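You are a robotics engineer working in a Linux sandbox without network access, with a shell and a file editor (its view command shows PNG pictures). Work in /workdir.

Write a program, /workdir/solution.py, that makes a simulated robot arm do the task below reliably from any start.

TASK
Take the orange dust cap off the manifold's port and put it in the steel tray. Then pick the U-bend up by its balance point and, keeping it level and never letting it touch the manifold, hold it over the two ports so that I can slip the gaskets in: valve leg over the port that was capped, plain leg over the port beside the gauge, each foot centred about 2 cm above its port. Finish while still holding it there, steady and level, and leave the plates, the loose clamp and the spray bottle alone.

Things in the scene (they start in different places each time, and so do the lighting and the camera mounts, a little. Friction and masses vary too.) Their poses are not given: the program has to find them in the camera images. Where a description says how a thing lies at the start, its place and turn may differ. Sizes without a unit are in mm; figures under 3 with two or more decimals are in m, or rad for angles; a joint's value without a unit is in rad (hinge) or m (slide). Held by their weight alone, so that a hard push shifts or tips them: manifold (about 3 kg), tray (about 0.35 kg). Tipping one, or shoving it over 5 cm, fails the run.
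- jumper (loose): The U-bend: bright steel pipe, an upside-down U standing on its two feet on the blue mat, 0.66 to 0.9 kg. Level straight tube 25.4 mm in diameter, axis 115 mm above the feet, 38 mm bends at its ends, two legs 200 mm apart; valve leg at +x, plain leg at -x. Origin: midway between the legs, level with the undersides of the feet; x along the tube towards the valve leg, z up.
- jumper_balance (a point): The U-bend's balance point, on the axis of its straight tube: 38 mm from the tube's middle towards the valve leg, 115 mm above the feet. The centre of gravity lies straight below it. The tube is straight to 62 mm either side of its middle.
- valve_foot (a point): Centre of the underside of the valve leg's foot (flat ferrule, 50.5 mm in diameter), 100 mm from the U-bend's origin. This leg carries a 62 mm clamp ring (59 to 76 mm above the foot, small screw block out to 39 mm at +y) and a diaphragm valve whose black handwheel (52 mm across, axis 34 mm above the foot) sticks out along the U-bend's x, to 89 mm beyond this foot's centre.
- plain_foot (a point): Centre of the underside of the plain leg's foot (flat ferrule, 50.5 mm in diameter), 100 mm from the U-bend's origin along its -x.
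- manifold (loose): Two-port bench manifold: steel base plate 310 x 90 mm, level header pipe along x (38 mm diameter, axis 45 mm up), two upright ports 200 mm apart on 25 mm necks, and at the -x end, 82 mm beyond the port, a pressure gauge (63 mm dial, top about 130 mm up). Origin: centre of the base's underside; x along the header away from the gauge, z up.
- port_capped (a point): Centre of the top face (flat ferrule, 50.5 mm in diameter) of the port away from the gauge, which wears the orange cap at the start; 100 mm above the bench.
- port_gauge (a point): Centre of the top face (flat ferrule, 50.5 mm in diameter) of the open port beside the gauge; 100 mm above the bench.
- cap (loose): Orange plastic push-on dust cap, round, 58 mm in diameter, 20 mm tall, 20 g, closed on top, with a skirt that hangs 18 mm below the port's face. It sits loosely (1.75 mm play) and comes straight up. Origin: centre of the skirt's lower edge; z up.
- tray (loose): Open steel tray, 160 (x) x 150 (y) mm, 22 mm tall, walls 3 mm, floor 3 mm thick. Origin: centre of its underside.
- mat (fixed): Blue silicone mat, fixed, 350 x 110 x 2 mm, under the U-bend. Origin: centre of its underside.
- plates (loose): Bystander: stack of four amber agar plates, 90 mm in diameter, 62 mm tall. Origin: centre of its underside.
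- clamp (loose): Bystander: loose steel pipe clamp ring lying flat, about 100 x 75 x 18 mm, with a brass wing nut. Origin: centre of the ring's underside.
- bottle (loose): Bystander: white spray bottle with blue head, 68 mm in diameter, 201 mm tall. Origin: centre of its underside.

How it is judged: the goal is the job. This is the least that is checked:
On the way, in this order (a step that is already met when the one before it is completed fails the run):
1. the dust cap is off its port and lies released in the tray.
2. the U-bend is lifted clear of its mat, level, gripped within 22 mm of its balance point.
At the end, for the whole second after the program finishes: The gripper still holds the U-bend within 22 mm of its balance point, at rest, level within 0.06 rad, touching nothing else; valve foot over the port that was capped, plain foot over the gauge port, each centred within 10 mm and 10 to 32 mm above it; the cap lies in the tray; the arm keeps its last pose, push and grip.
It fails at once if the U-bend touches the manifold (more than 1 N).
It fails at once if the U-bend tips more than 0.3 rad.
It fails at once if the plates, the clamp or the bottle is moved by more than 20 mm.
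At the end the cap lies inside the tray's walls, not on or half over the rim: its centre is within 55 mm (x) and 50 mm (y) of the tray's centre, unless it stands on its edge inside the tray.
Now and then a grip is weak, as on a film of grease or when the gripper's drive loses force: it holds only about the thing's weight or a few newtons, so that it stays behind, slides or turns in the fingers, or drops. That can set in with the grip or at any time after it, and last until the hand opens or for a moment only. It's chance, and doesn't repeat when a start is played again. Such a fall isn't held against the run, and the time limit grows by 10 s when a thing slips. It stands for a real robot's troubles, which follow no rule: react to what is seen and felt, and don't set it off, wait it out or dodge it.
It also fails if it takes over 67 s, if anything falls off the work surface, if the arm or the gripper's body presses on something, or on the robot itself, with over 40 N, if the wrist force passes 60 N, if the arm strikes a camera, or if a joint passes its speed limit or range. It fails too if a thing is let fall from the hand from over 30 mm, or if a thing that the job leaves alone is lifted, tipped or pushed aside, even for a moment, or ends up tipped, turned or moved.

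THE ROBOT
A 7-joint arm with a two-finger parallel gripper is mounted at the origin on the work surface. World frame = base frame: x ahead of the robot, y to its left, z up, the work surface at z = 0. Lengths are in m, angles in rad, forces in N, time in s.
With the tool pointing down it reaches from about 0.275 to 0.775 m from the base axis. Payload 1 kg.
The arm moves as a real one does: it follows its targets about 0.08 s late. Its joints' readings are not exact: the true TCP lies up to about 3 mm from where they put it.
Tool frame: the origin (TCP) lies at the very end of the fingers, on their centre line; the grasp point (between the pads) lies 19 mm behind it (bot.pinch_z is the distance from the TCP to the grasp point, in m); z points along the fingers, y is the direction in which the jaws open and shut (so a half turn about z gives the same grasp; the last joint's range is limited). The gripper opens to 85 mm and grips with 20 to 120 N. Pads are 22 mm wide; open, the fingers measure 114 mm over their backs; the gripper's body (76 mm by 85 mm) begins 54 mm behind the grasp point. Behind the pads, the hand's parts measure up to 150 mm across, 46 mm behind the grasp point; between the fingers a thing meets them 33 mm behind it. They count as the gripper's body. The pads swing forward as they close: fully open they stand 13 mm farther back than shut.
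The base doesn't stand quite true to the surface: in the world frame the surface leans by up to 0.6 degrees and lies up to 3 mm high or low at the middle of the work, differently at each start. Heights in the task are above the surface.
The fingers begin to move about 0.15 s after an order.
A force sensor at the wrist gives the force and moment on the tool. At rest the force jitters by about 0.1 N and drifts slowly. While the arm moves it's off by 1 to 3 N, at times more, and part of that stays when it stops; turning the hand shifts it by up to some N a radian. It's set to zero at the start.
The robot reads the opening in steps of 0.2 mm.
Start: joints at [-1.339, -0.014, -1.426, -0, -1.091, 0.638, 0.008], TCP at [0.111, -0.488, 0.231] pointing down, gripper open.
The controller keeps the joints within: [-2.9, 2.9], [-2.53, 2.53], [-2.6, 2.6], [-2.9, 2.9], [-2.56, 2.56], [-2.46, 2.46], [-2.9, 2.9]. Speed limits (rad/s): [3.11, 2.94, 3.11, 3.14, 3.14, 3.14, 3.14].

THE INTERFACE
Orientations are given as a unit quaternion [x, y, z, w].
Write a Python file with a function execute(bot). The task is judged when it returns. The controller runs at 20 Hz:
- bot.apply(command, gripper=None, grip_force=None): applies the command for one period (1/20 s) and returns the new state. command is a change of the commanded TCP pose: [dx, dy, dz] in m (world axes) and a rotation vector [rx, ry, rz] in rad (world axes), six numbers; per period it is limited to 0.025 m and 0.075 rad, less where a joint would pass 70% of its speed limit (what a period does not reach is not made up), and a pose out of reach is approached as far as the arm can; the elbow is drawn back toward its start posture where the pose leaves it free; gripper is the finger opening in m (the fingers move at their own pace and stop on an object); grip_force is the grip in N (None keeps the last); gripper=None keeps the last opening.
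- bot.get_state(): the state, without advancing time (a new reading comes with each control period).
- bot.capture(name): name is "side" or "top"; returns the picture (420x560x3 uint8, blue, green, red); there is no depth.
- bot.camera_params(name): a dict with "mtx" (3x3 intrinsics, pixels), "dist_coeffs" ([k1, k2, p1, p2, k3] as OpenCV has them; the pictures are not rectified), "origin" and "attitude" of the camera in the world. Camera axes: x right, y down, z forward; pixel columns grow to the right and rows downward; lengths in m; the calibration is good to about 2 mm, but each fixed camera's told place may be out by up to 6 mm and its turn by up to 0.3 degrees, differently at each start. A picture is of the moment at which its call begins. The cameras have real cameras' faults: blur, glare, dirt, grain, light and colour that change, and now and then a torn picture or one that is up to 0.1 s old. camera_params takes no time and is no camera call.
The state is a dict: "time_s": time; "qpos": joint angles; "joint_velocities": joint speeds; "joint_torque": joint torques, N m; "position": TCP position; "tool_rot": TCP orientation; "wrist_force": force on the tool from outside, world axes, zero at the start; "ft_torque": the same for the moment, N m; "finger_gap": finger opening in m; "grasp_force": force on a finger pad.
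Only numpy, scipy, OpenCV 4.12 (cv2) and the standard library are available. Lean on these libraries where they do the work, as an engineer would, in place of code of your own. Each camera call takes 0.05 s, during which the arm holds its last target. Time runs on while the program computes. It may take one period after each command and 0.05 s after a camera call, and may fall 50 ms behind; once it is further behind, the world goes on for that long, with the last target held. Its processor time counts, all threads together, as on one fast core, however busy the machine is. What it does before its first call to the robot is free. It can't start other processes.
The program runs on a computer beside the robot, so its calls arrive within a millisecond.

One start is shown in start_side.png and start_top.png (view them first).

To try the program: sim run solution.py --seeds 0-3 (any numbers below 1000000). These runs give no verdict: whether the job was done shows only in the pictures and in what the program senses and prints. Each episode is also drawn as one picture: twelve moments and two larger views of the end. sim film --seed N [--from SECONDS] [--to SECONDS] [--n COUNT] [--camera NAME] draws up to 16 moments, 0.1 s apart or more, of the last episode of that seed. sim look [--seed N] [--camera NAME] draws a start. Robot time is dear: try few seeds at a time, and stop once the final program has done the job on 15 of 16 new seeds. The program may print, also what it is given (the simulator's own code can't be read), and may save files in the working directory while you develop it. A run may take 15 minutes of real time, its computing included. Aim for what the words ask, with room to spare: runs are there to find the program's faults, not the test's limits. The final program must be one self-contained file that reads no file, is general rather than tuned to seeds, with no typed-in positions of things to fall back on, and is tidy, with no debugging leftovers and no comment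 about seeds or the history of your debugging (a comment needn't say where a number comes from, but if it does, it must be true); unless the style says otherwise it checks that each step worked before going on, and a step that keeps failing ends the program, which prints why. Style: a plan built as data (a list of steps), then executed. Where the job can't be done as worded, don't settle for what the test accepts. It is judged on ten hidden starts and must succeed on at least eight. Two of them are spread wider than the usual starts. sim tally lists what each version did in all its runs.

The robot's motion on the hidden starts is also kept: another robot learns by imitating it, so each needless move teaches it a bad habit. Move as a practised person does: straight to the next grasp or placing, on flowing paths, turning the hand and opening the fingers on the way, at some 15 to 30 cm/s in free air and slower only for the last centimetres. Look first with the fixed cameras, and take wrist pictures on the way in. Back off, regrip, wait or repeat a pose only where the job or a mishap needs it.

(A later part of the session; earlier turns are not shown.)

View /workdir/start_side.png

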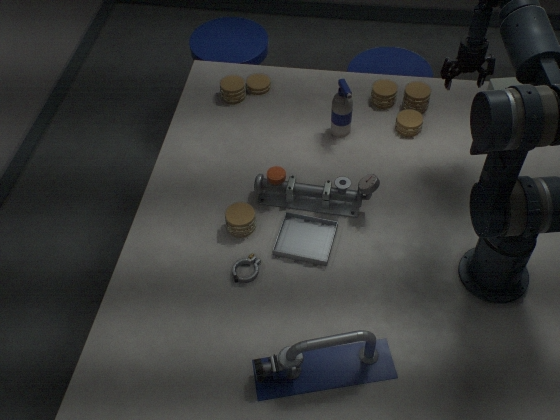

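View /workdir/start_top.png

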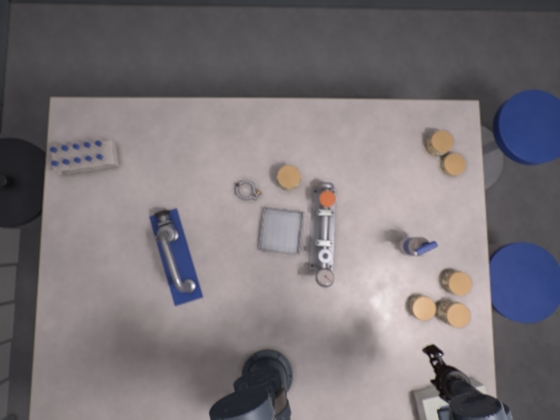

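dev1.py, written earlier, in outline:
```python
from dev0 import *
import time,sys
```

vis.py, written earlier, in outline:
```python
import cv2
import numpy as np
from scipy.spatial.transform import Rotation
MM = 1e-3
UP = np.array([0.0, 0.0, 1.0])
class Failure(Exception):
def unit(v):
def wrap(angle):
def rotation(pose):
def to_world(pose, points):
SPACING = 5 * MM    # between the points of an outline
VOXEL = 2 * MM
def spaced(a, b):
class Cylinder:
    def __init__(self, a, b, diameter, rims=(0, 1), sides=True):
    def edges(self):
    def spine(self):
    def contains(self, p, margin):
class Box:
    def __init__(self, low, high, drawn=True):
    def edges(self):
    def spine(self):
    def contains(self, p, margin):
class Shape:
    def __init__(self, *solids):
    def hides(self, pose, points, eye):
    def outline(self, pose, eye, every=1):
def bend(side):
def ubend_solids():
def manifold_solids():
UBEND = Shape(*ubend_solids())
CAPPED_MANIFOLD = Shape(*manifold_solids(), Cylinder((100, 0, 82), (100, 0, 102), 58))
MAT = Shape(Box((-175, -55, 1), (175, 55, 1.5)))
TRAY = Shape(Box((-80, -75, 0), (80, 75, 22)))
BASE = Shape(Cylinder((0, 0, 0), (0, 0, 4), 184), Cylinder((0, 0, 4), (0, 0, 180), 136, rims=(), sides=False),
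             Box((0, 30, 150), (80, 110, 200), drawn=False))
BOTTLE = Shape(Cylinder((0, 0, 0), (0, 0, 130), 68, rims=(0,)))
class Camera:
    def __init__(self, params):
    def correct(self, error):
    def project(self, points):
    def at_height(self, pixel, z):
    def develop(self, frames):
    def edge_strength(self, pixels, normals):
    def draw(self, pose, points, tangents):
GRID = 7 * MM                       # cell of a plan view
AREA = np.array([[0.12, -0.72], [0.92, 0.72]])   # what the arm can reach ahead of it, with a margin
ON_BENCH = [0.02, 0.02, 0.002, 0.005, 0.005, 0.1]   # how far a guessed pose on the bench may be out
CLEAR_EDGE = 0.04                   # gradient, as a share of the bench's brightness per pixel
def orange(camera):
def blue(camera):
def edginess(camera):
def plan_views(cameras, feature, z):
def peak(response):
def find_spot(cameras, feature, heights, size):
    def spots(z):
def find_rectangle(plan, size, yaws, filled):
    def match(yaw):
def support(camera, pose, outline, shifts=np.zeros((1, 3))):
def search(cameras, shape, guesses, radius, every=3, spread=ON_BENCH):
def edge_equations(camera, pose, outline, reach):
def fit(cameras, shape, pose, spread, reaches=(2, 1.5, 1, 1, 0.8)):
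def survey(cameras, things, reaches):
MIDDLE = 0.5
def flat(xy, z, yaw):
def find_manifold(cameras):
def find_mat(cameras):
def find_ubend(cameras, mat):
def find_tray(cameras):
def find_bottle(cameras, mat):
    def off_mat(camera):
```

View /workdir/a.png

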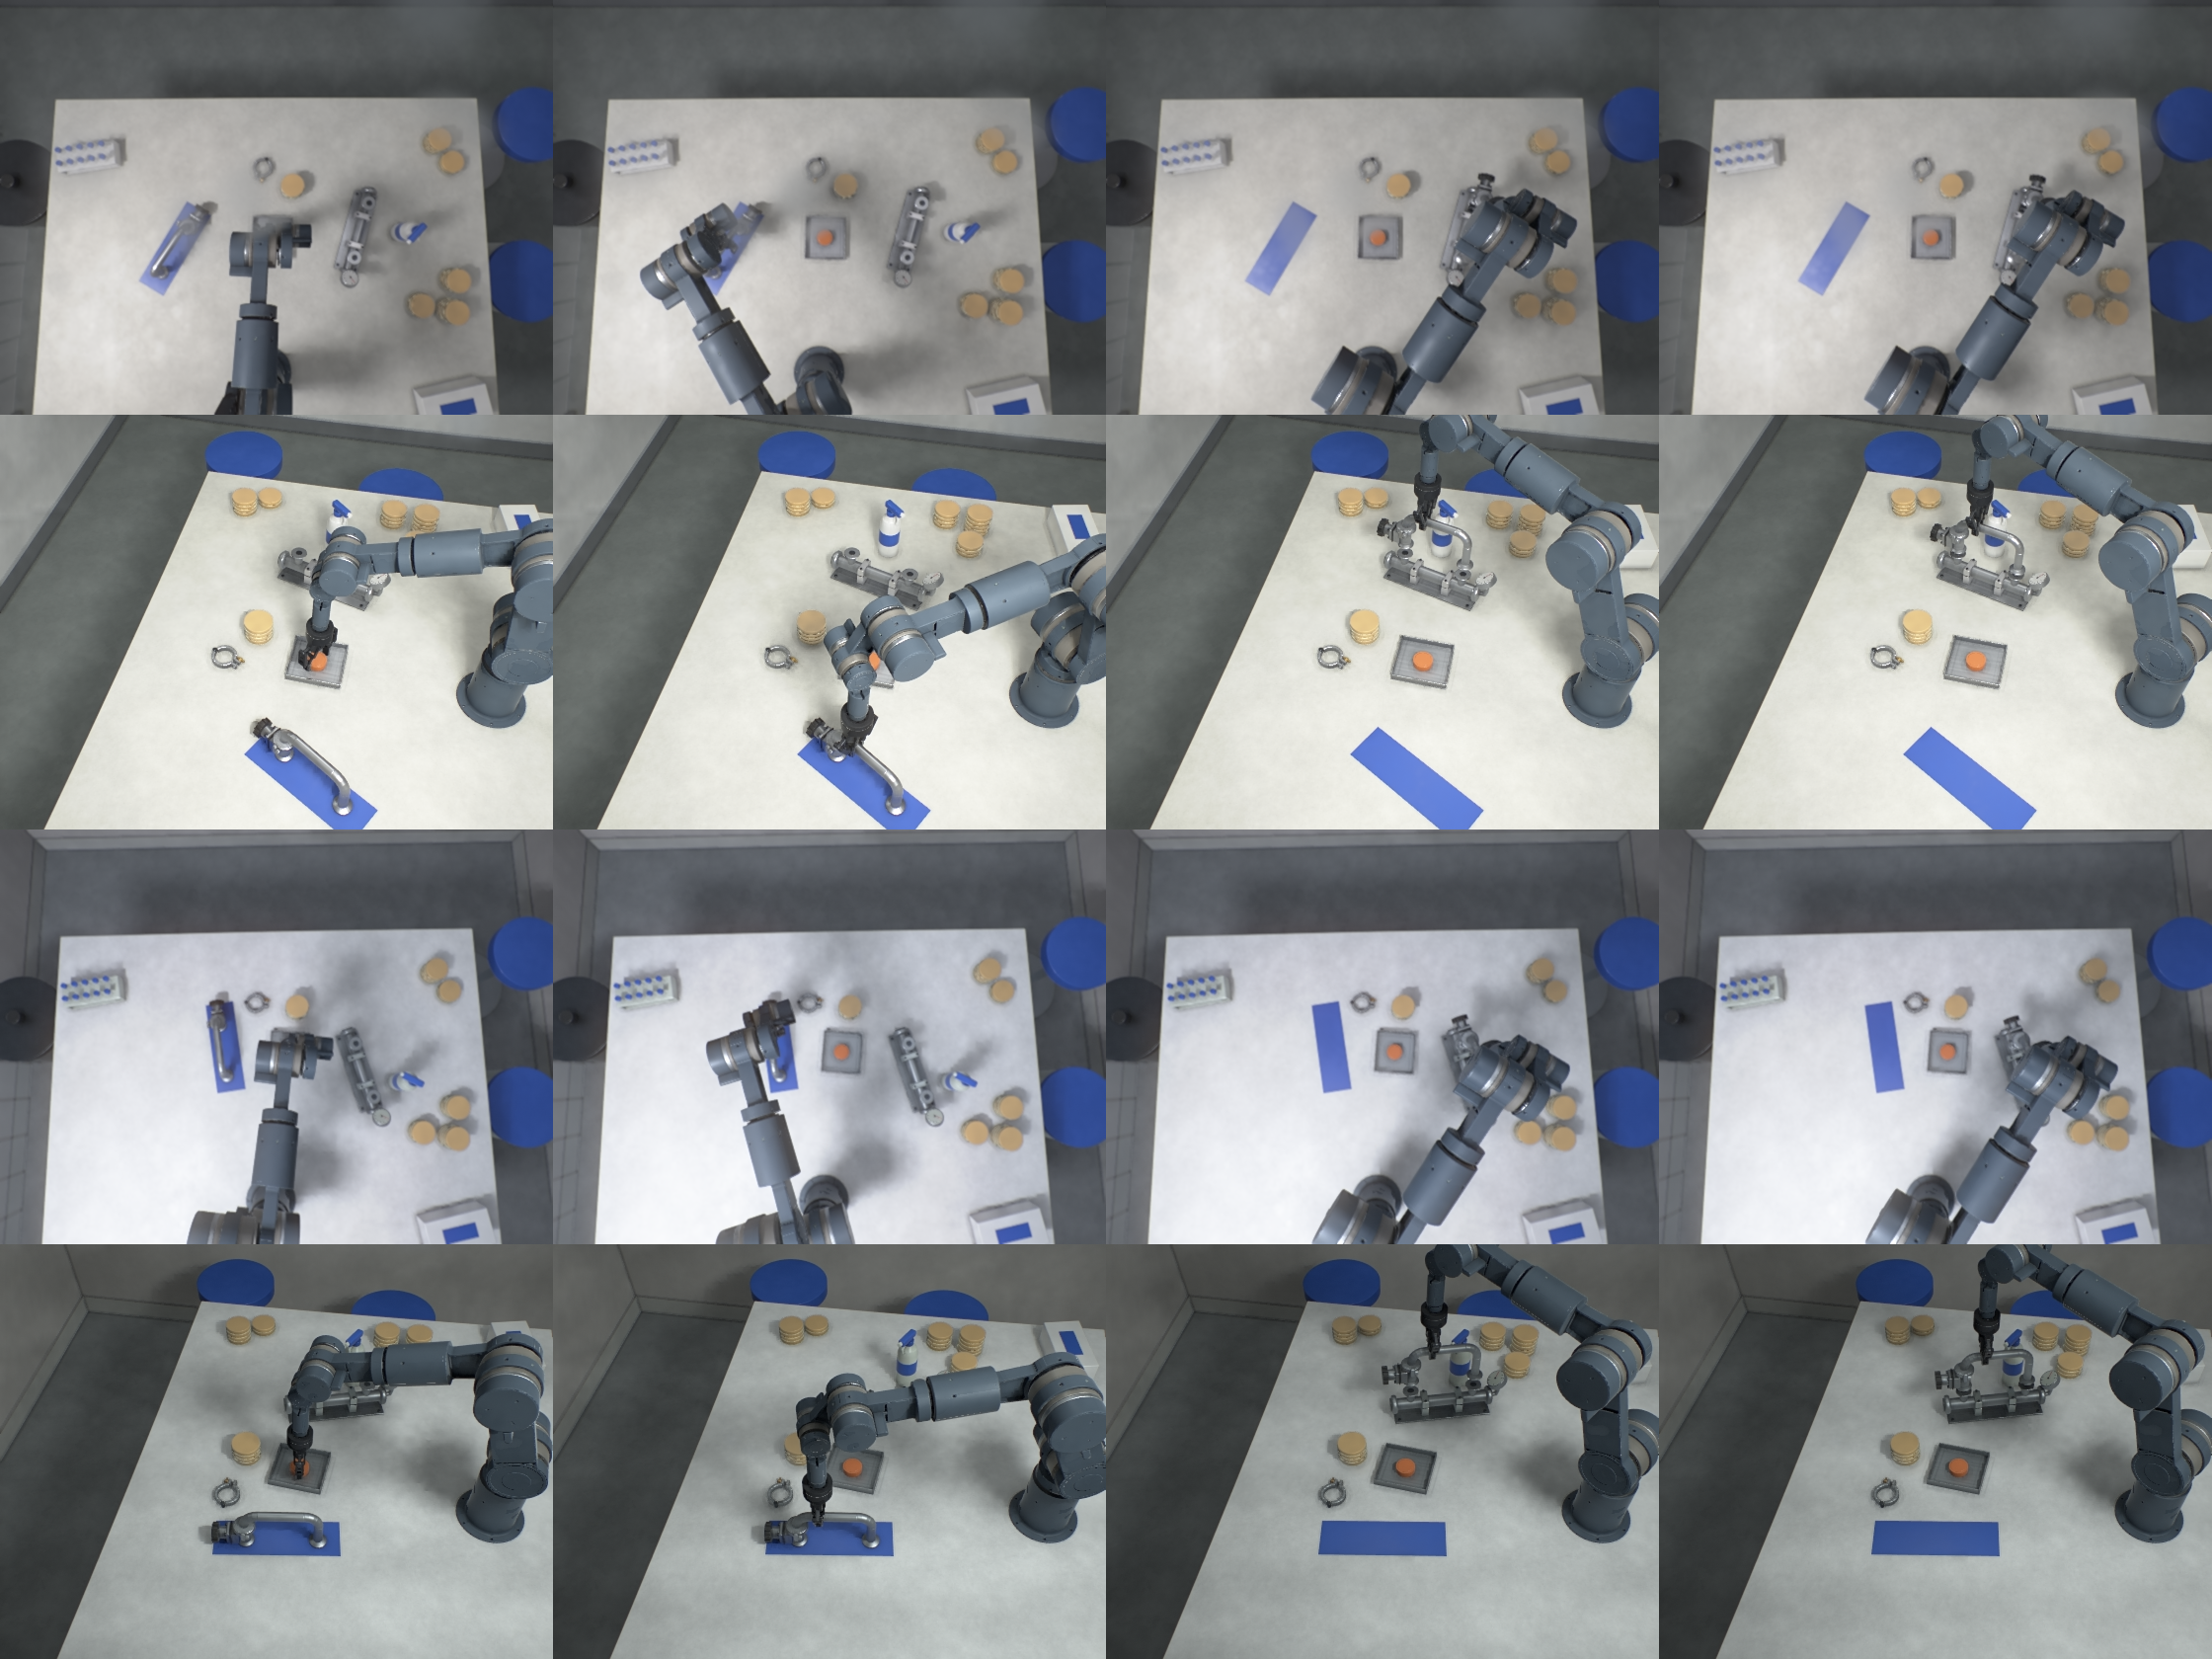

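```bash
cd /workdir; cat > dev4.py <<'E'
from dev1 import *
from vis import ubend_solids,manifold_solids
HELD=Shape(*ubend_solids(),Box((22,-45,94),(54,45,160),drawn=False),Box((0,-70,160),(76,70,240),drawn=False))
OPEN=Shape(*manifold_solids(),Cylinder((100,0,93),(100,0,100),50.5,rims=(1,),sides=False),Cylinder((100,0,99),(100,0,100),21,rims=(1,),sides=False))
A=[]
for e in (0,1):
    L=pickle.load(open('exp/e%02d.pkl'%e,'rb')); bench,man,mat,ub,tray,errs=L['fit']
    cams=[Camera(L['params'][n]) for n in('top','side')]
    for c,er in zip(cams,errs): c.correct(er)
    for tag,f,s in L['pics']:
        if tag not in('grip','lift','hover','end'): continue
        M=Rotation.from_quat(s['tool_rot']).as_matrix(); yaw=np.arctan2(M[1,0],M[0,0])
        p=flat((0,0),0,yaw); p[:3]=s['position']-rotation(p)@[.038,0,.096]
        for fr in (f[1],f[1][:1],f[1][1:2]):
            cams[1].develop(fr)
            q,sc=fit(cams[1:],HELD,p,[.01,.0015,.008,.03,.03,.01],(3,2,1.5,1,1,.8))
            out=[tag,(q-p)*1e3,'%.2f'%sc]
            if tag in('hover','end'):
                m,sm=fit(cams[1:],OPEN,man,[.004,.004,.0003,.002,.002,.02]); out+=[(m-man)*1e3,'%.2f'%sm]
            print(*out)
        if tag in('hover','end'):
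            A.append(np.hstack([overlay(cams[1],HELD,q,6,(80,40)),overlay(cams[1],OPEN,m,6,(80,40))]))
cv2.imwrite('a.png',np.vstack(A))
E
python3 dev4.py
```

View /workdir/a.png

```text
grip [-1.4  0.1 -1.3 -8.9  9.9  0.6] 0.45
grip [-1.4  0.1 -1.3 -8.9  9.8  0.6] 0.45
grip [-1.4  0.1 -1.3 -8.9  9.9  0.6] 0.45
lift [-0.2  0.2 -2.   1.6  7.7  2.6] 0.47
lift [-0.3  0.3 -1.9  0.8  7.4  2.3] 0.47
lift [-0.2  0.2 -2.   1.6  8.   2.6] 0.47
hover [-1.1 -0.  -0.9 10.4  0.5  0.6] 0.44 [-0.3 -0.2  0.   0.   0.  -1.2] 0.42
hover [-1.1 -0.  -0.9 11.   0.1  0.4] 0.45 [-0.3 -0.2  0.   0.  -0.  -1.6] 0.42
hover [-1.1  0.  -1.  10.9  1.3  1. ] 0.44 [-0.3 -0.2  0.   0.   0.  -1.3] 0.42
end [-1.8 -0.1 -0.1  3.1  5.3 -0.8] 0.44 [-0.3 -0.4  0.   0.1 -0.  -1.1] 0.41
end [-1.9 -0.1  0.   2.1  5.8 -1.3] 0.44 [-0.3 -0.3  0.   0.1 -0.  -1.3] 0.41
end [-1.8 -0.1 -0.1  2.9  5.7 -0.8] 0.44 [-0.3 -0.4  0.   0.1 -0.  -1.1] 0.41
grip [ -0.2  -0.3  -0.4 -11.4  -5.5  -0. ] 0.39
grip [ -0.2  -0.3  -0.2 -12.4  -5.5  -0.1] 0.39
grip [ -0.1  -0.3  -0.4 -11.5  -5.1  -0. ] 0.39
lift [ -0.2  -0.3  -0.4 -10.9   3.2   0.2] 0.42
lift [ -0.1  -0.3  -0.4 -11.3   3.1   0. ] 0.42
lift [ -0.2  -0.3  -0.4 -11.2   3.7   0.1] 0.42
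hover [-1.1 -0.  -0.5  5.9  6.  -0.6] 0.44 [-0.7  0.4 -0.   0.   0.3 15.7] 0.48
hover [-1.1 -0.  -0.5  5.8  6.3 -0.6] 0.44 [-0.8  0.4 -0.   0.   0.3 15.5] 0.49
hover [-1.1 -0.  -0.5  5.8  6.3 -0.7] 0.44 [-0.8  0.4 -0.   0.   0.3 15.5] 0.49
end [-1.  -0.  -0.5  3.   5.9 -0.2] 0.45 [-0.8  0.1  0.   0.1  0.3 15.8] 0.46
end [-1.  -0.1 -0.5  3.1  5.7 -0.2] 0.45 [-0.8  0.1  0.   0.1  0.3 15.9] 0.46
end [-1.  -0.1 -0.5  3.1  5.7 -0.3] 0.45 [-0.8  0.1  0.   0.1  0.3 15.5] 0.46
```

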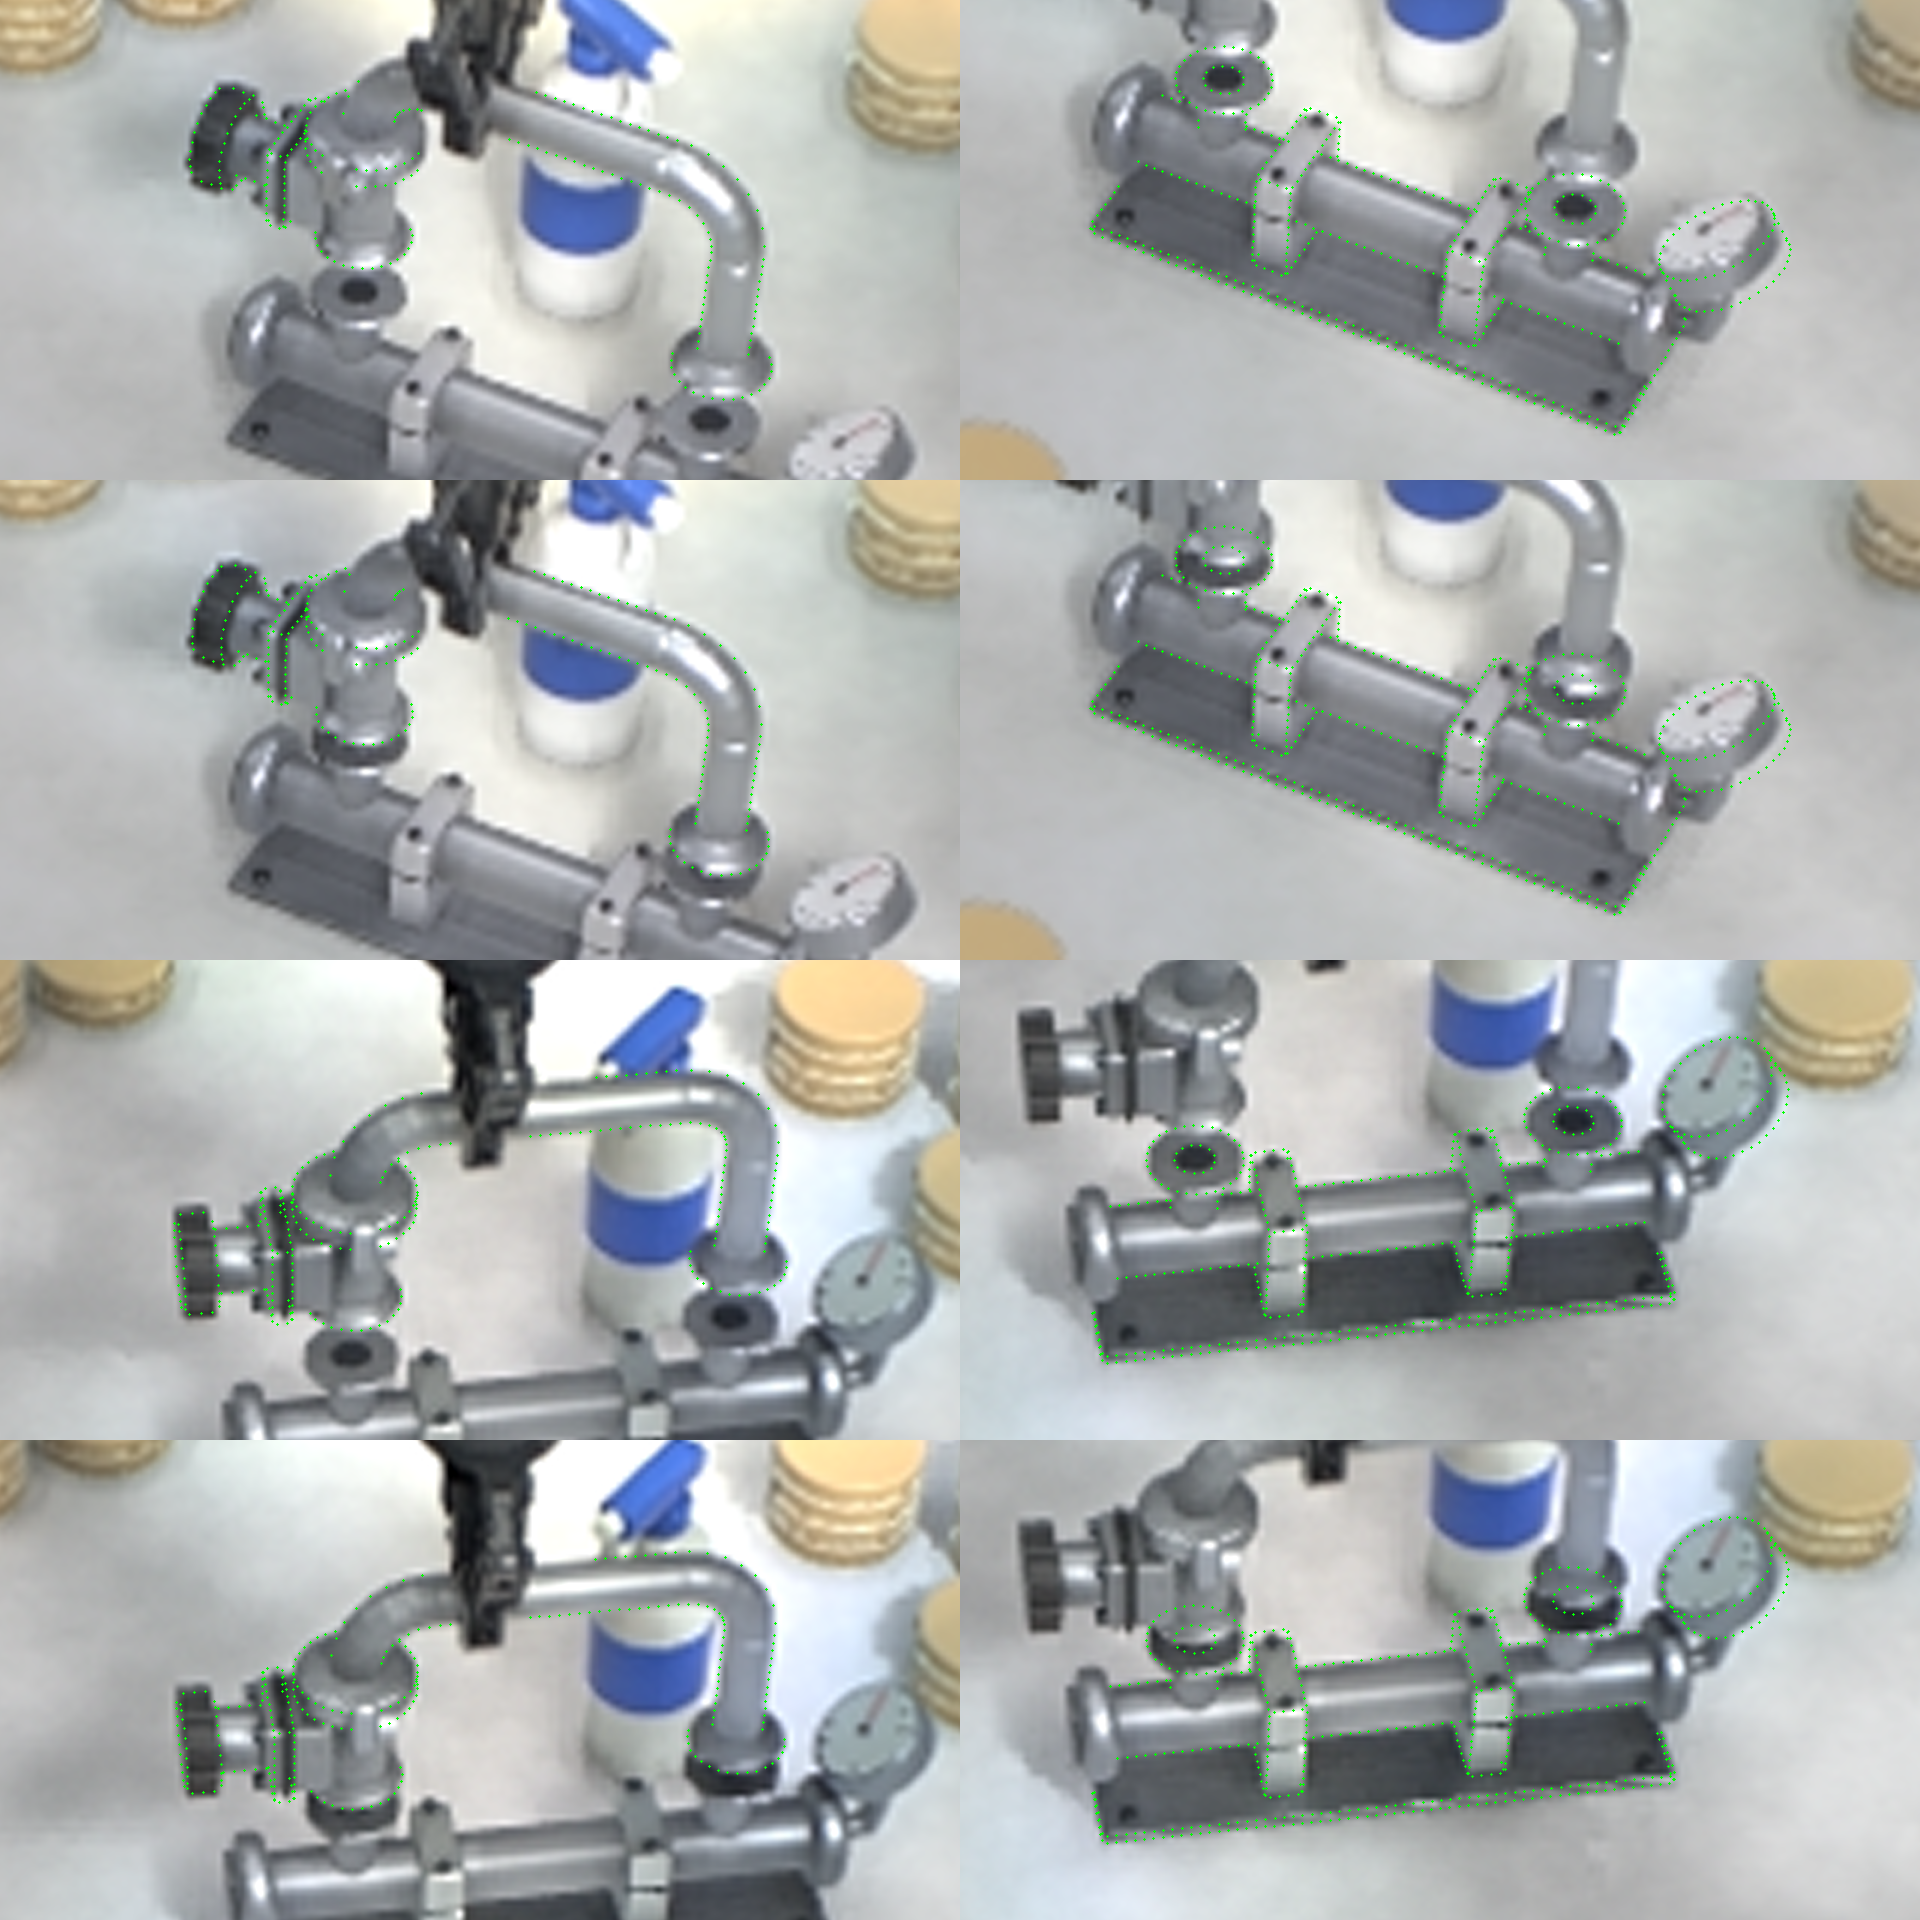

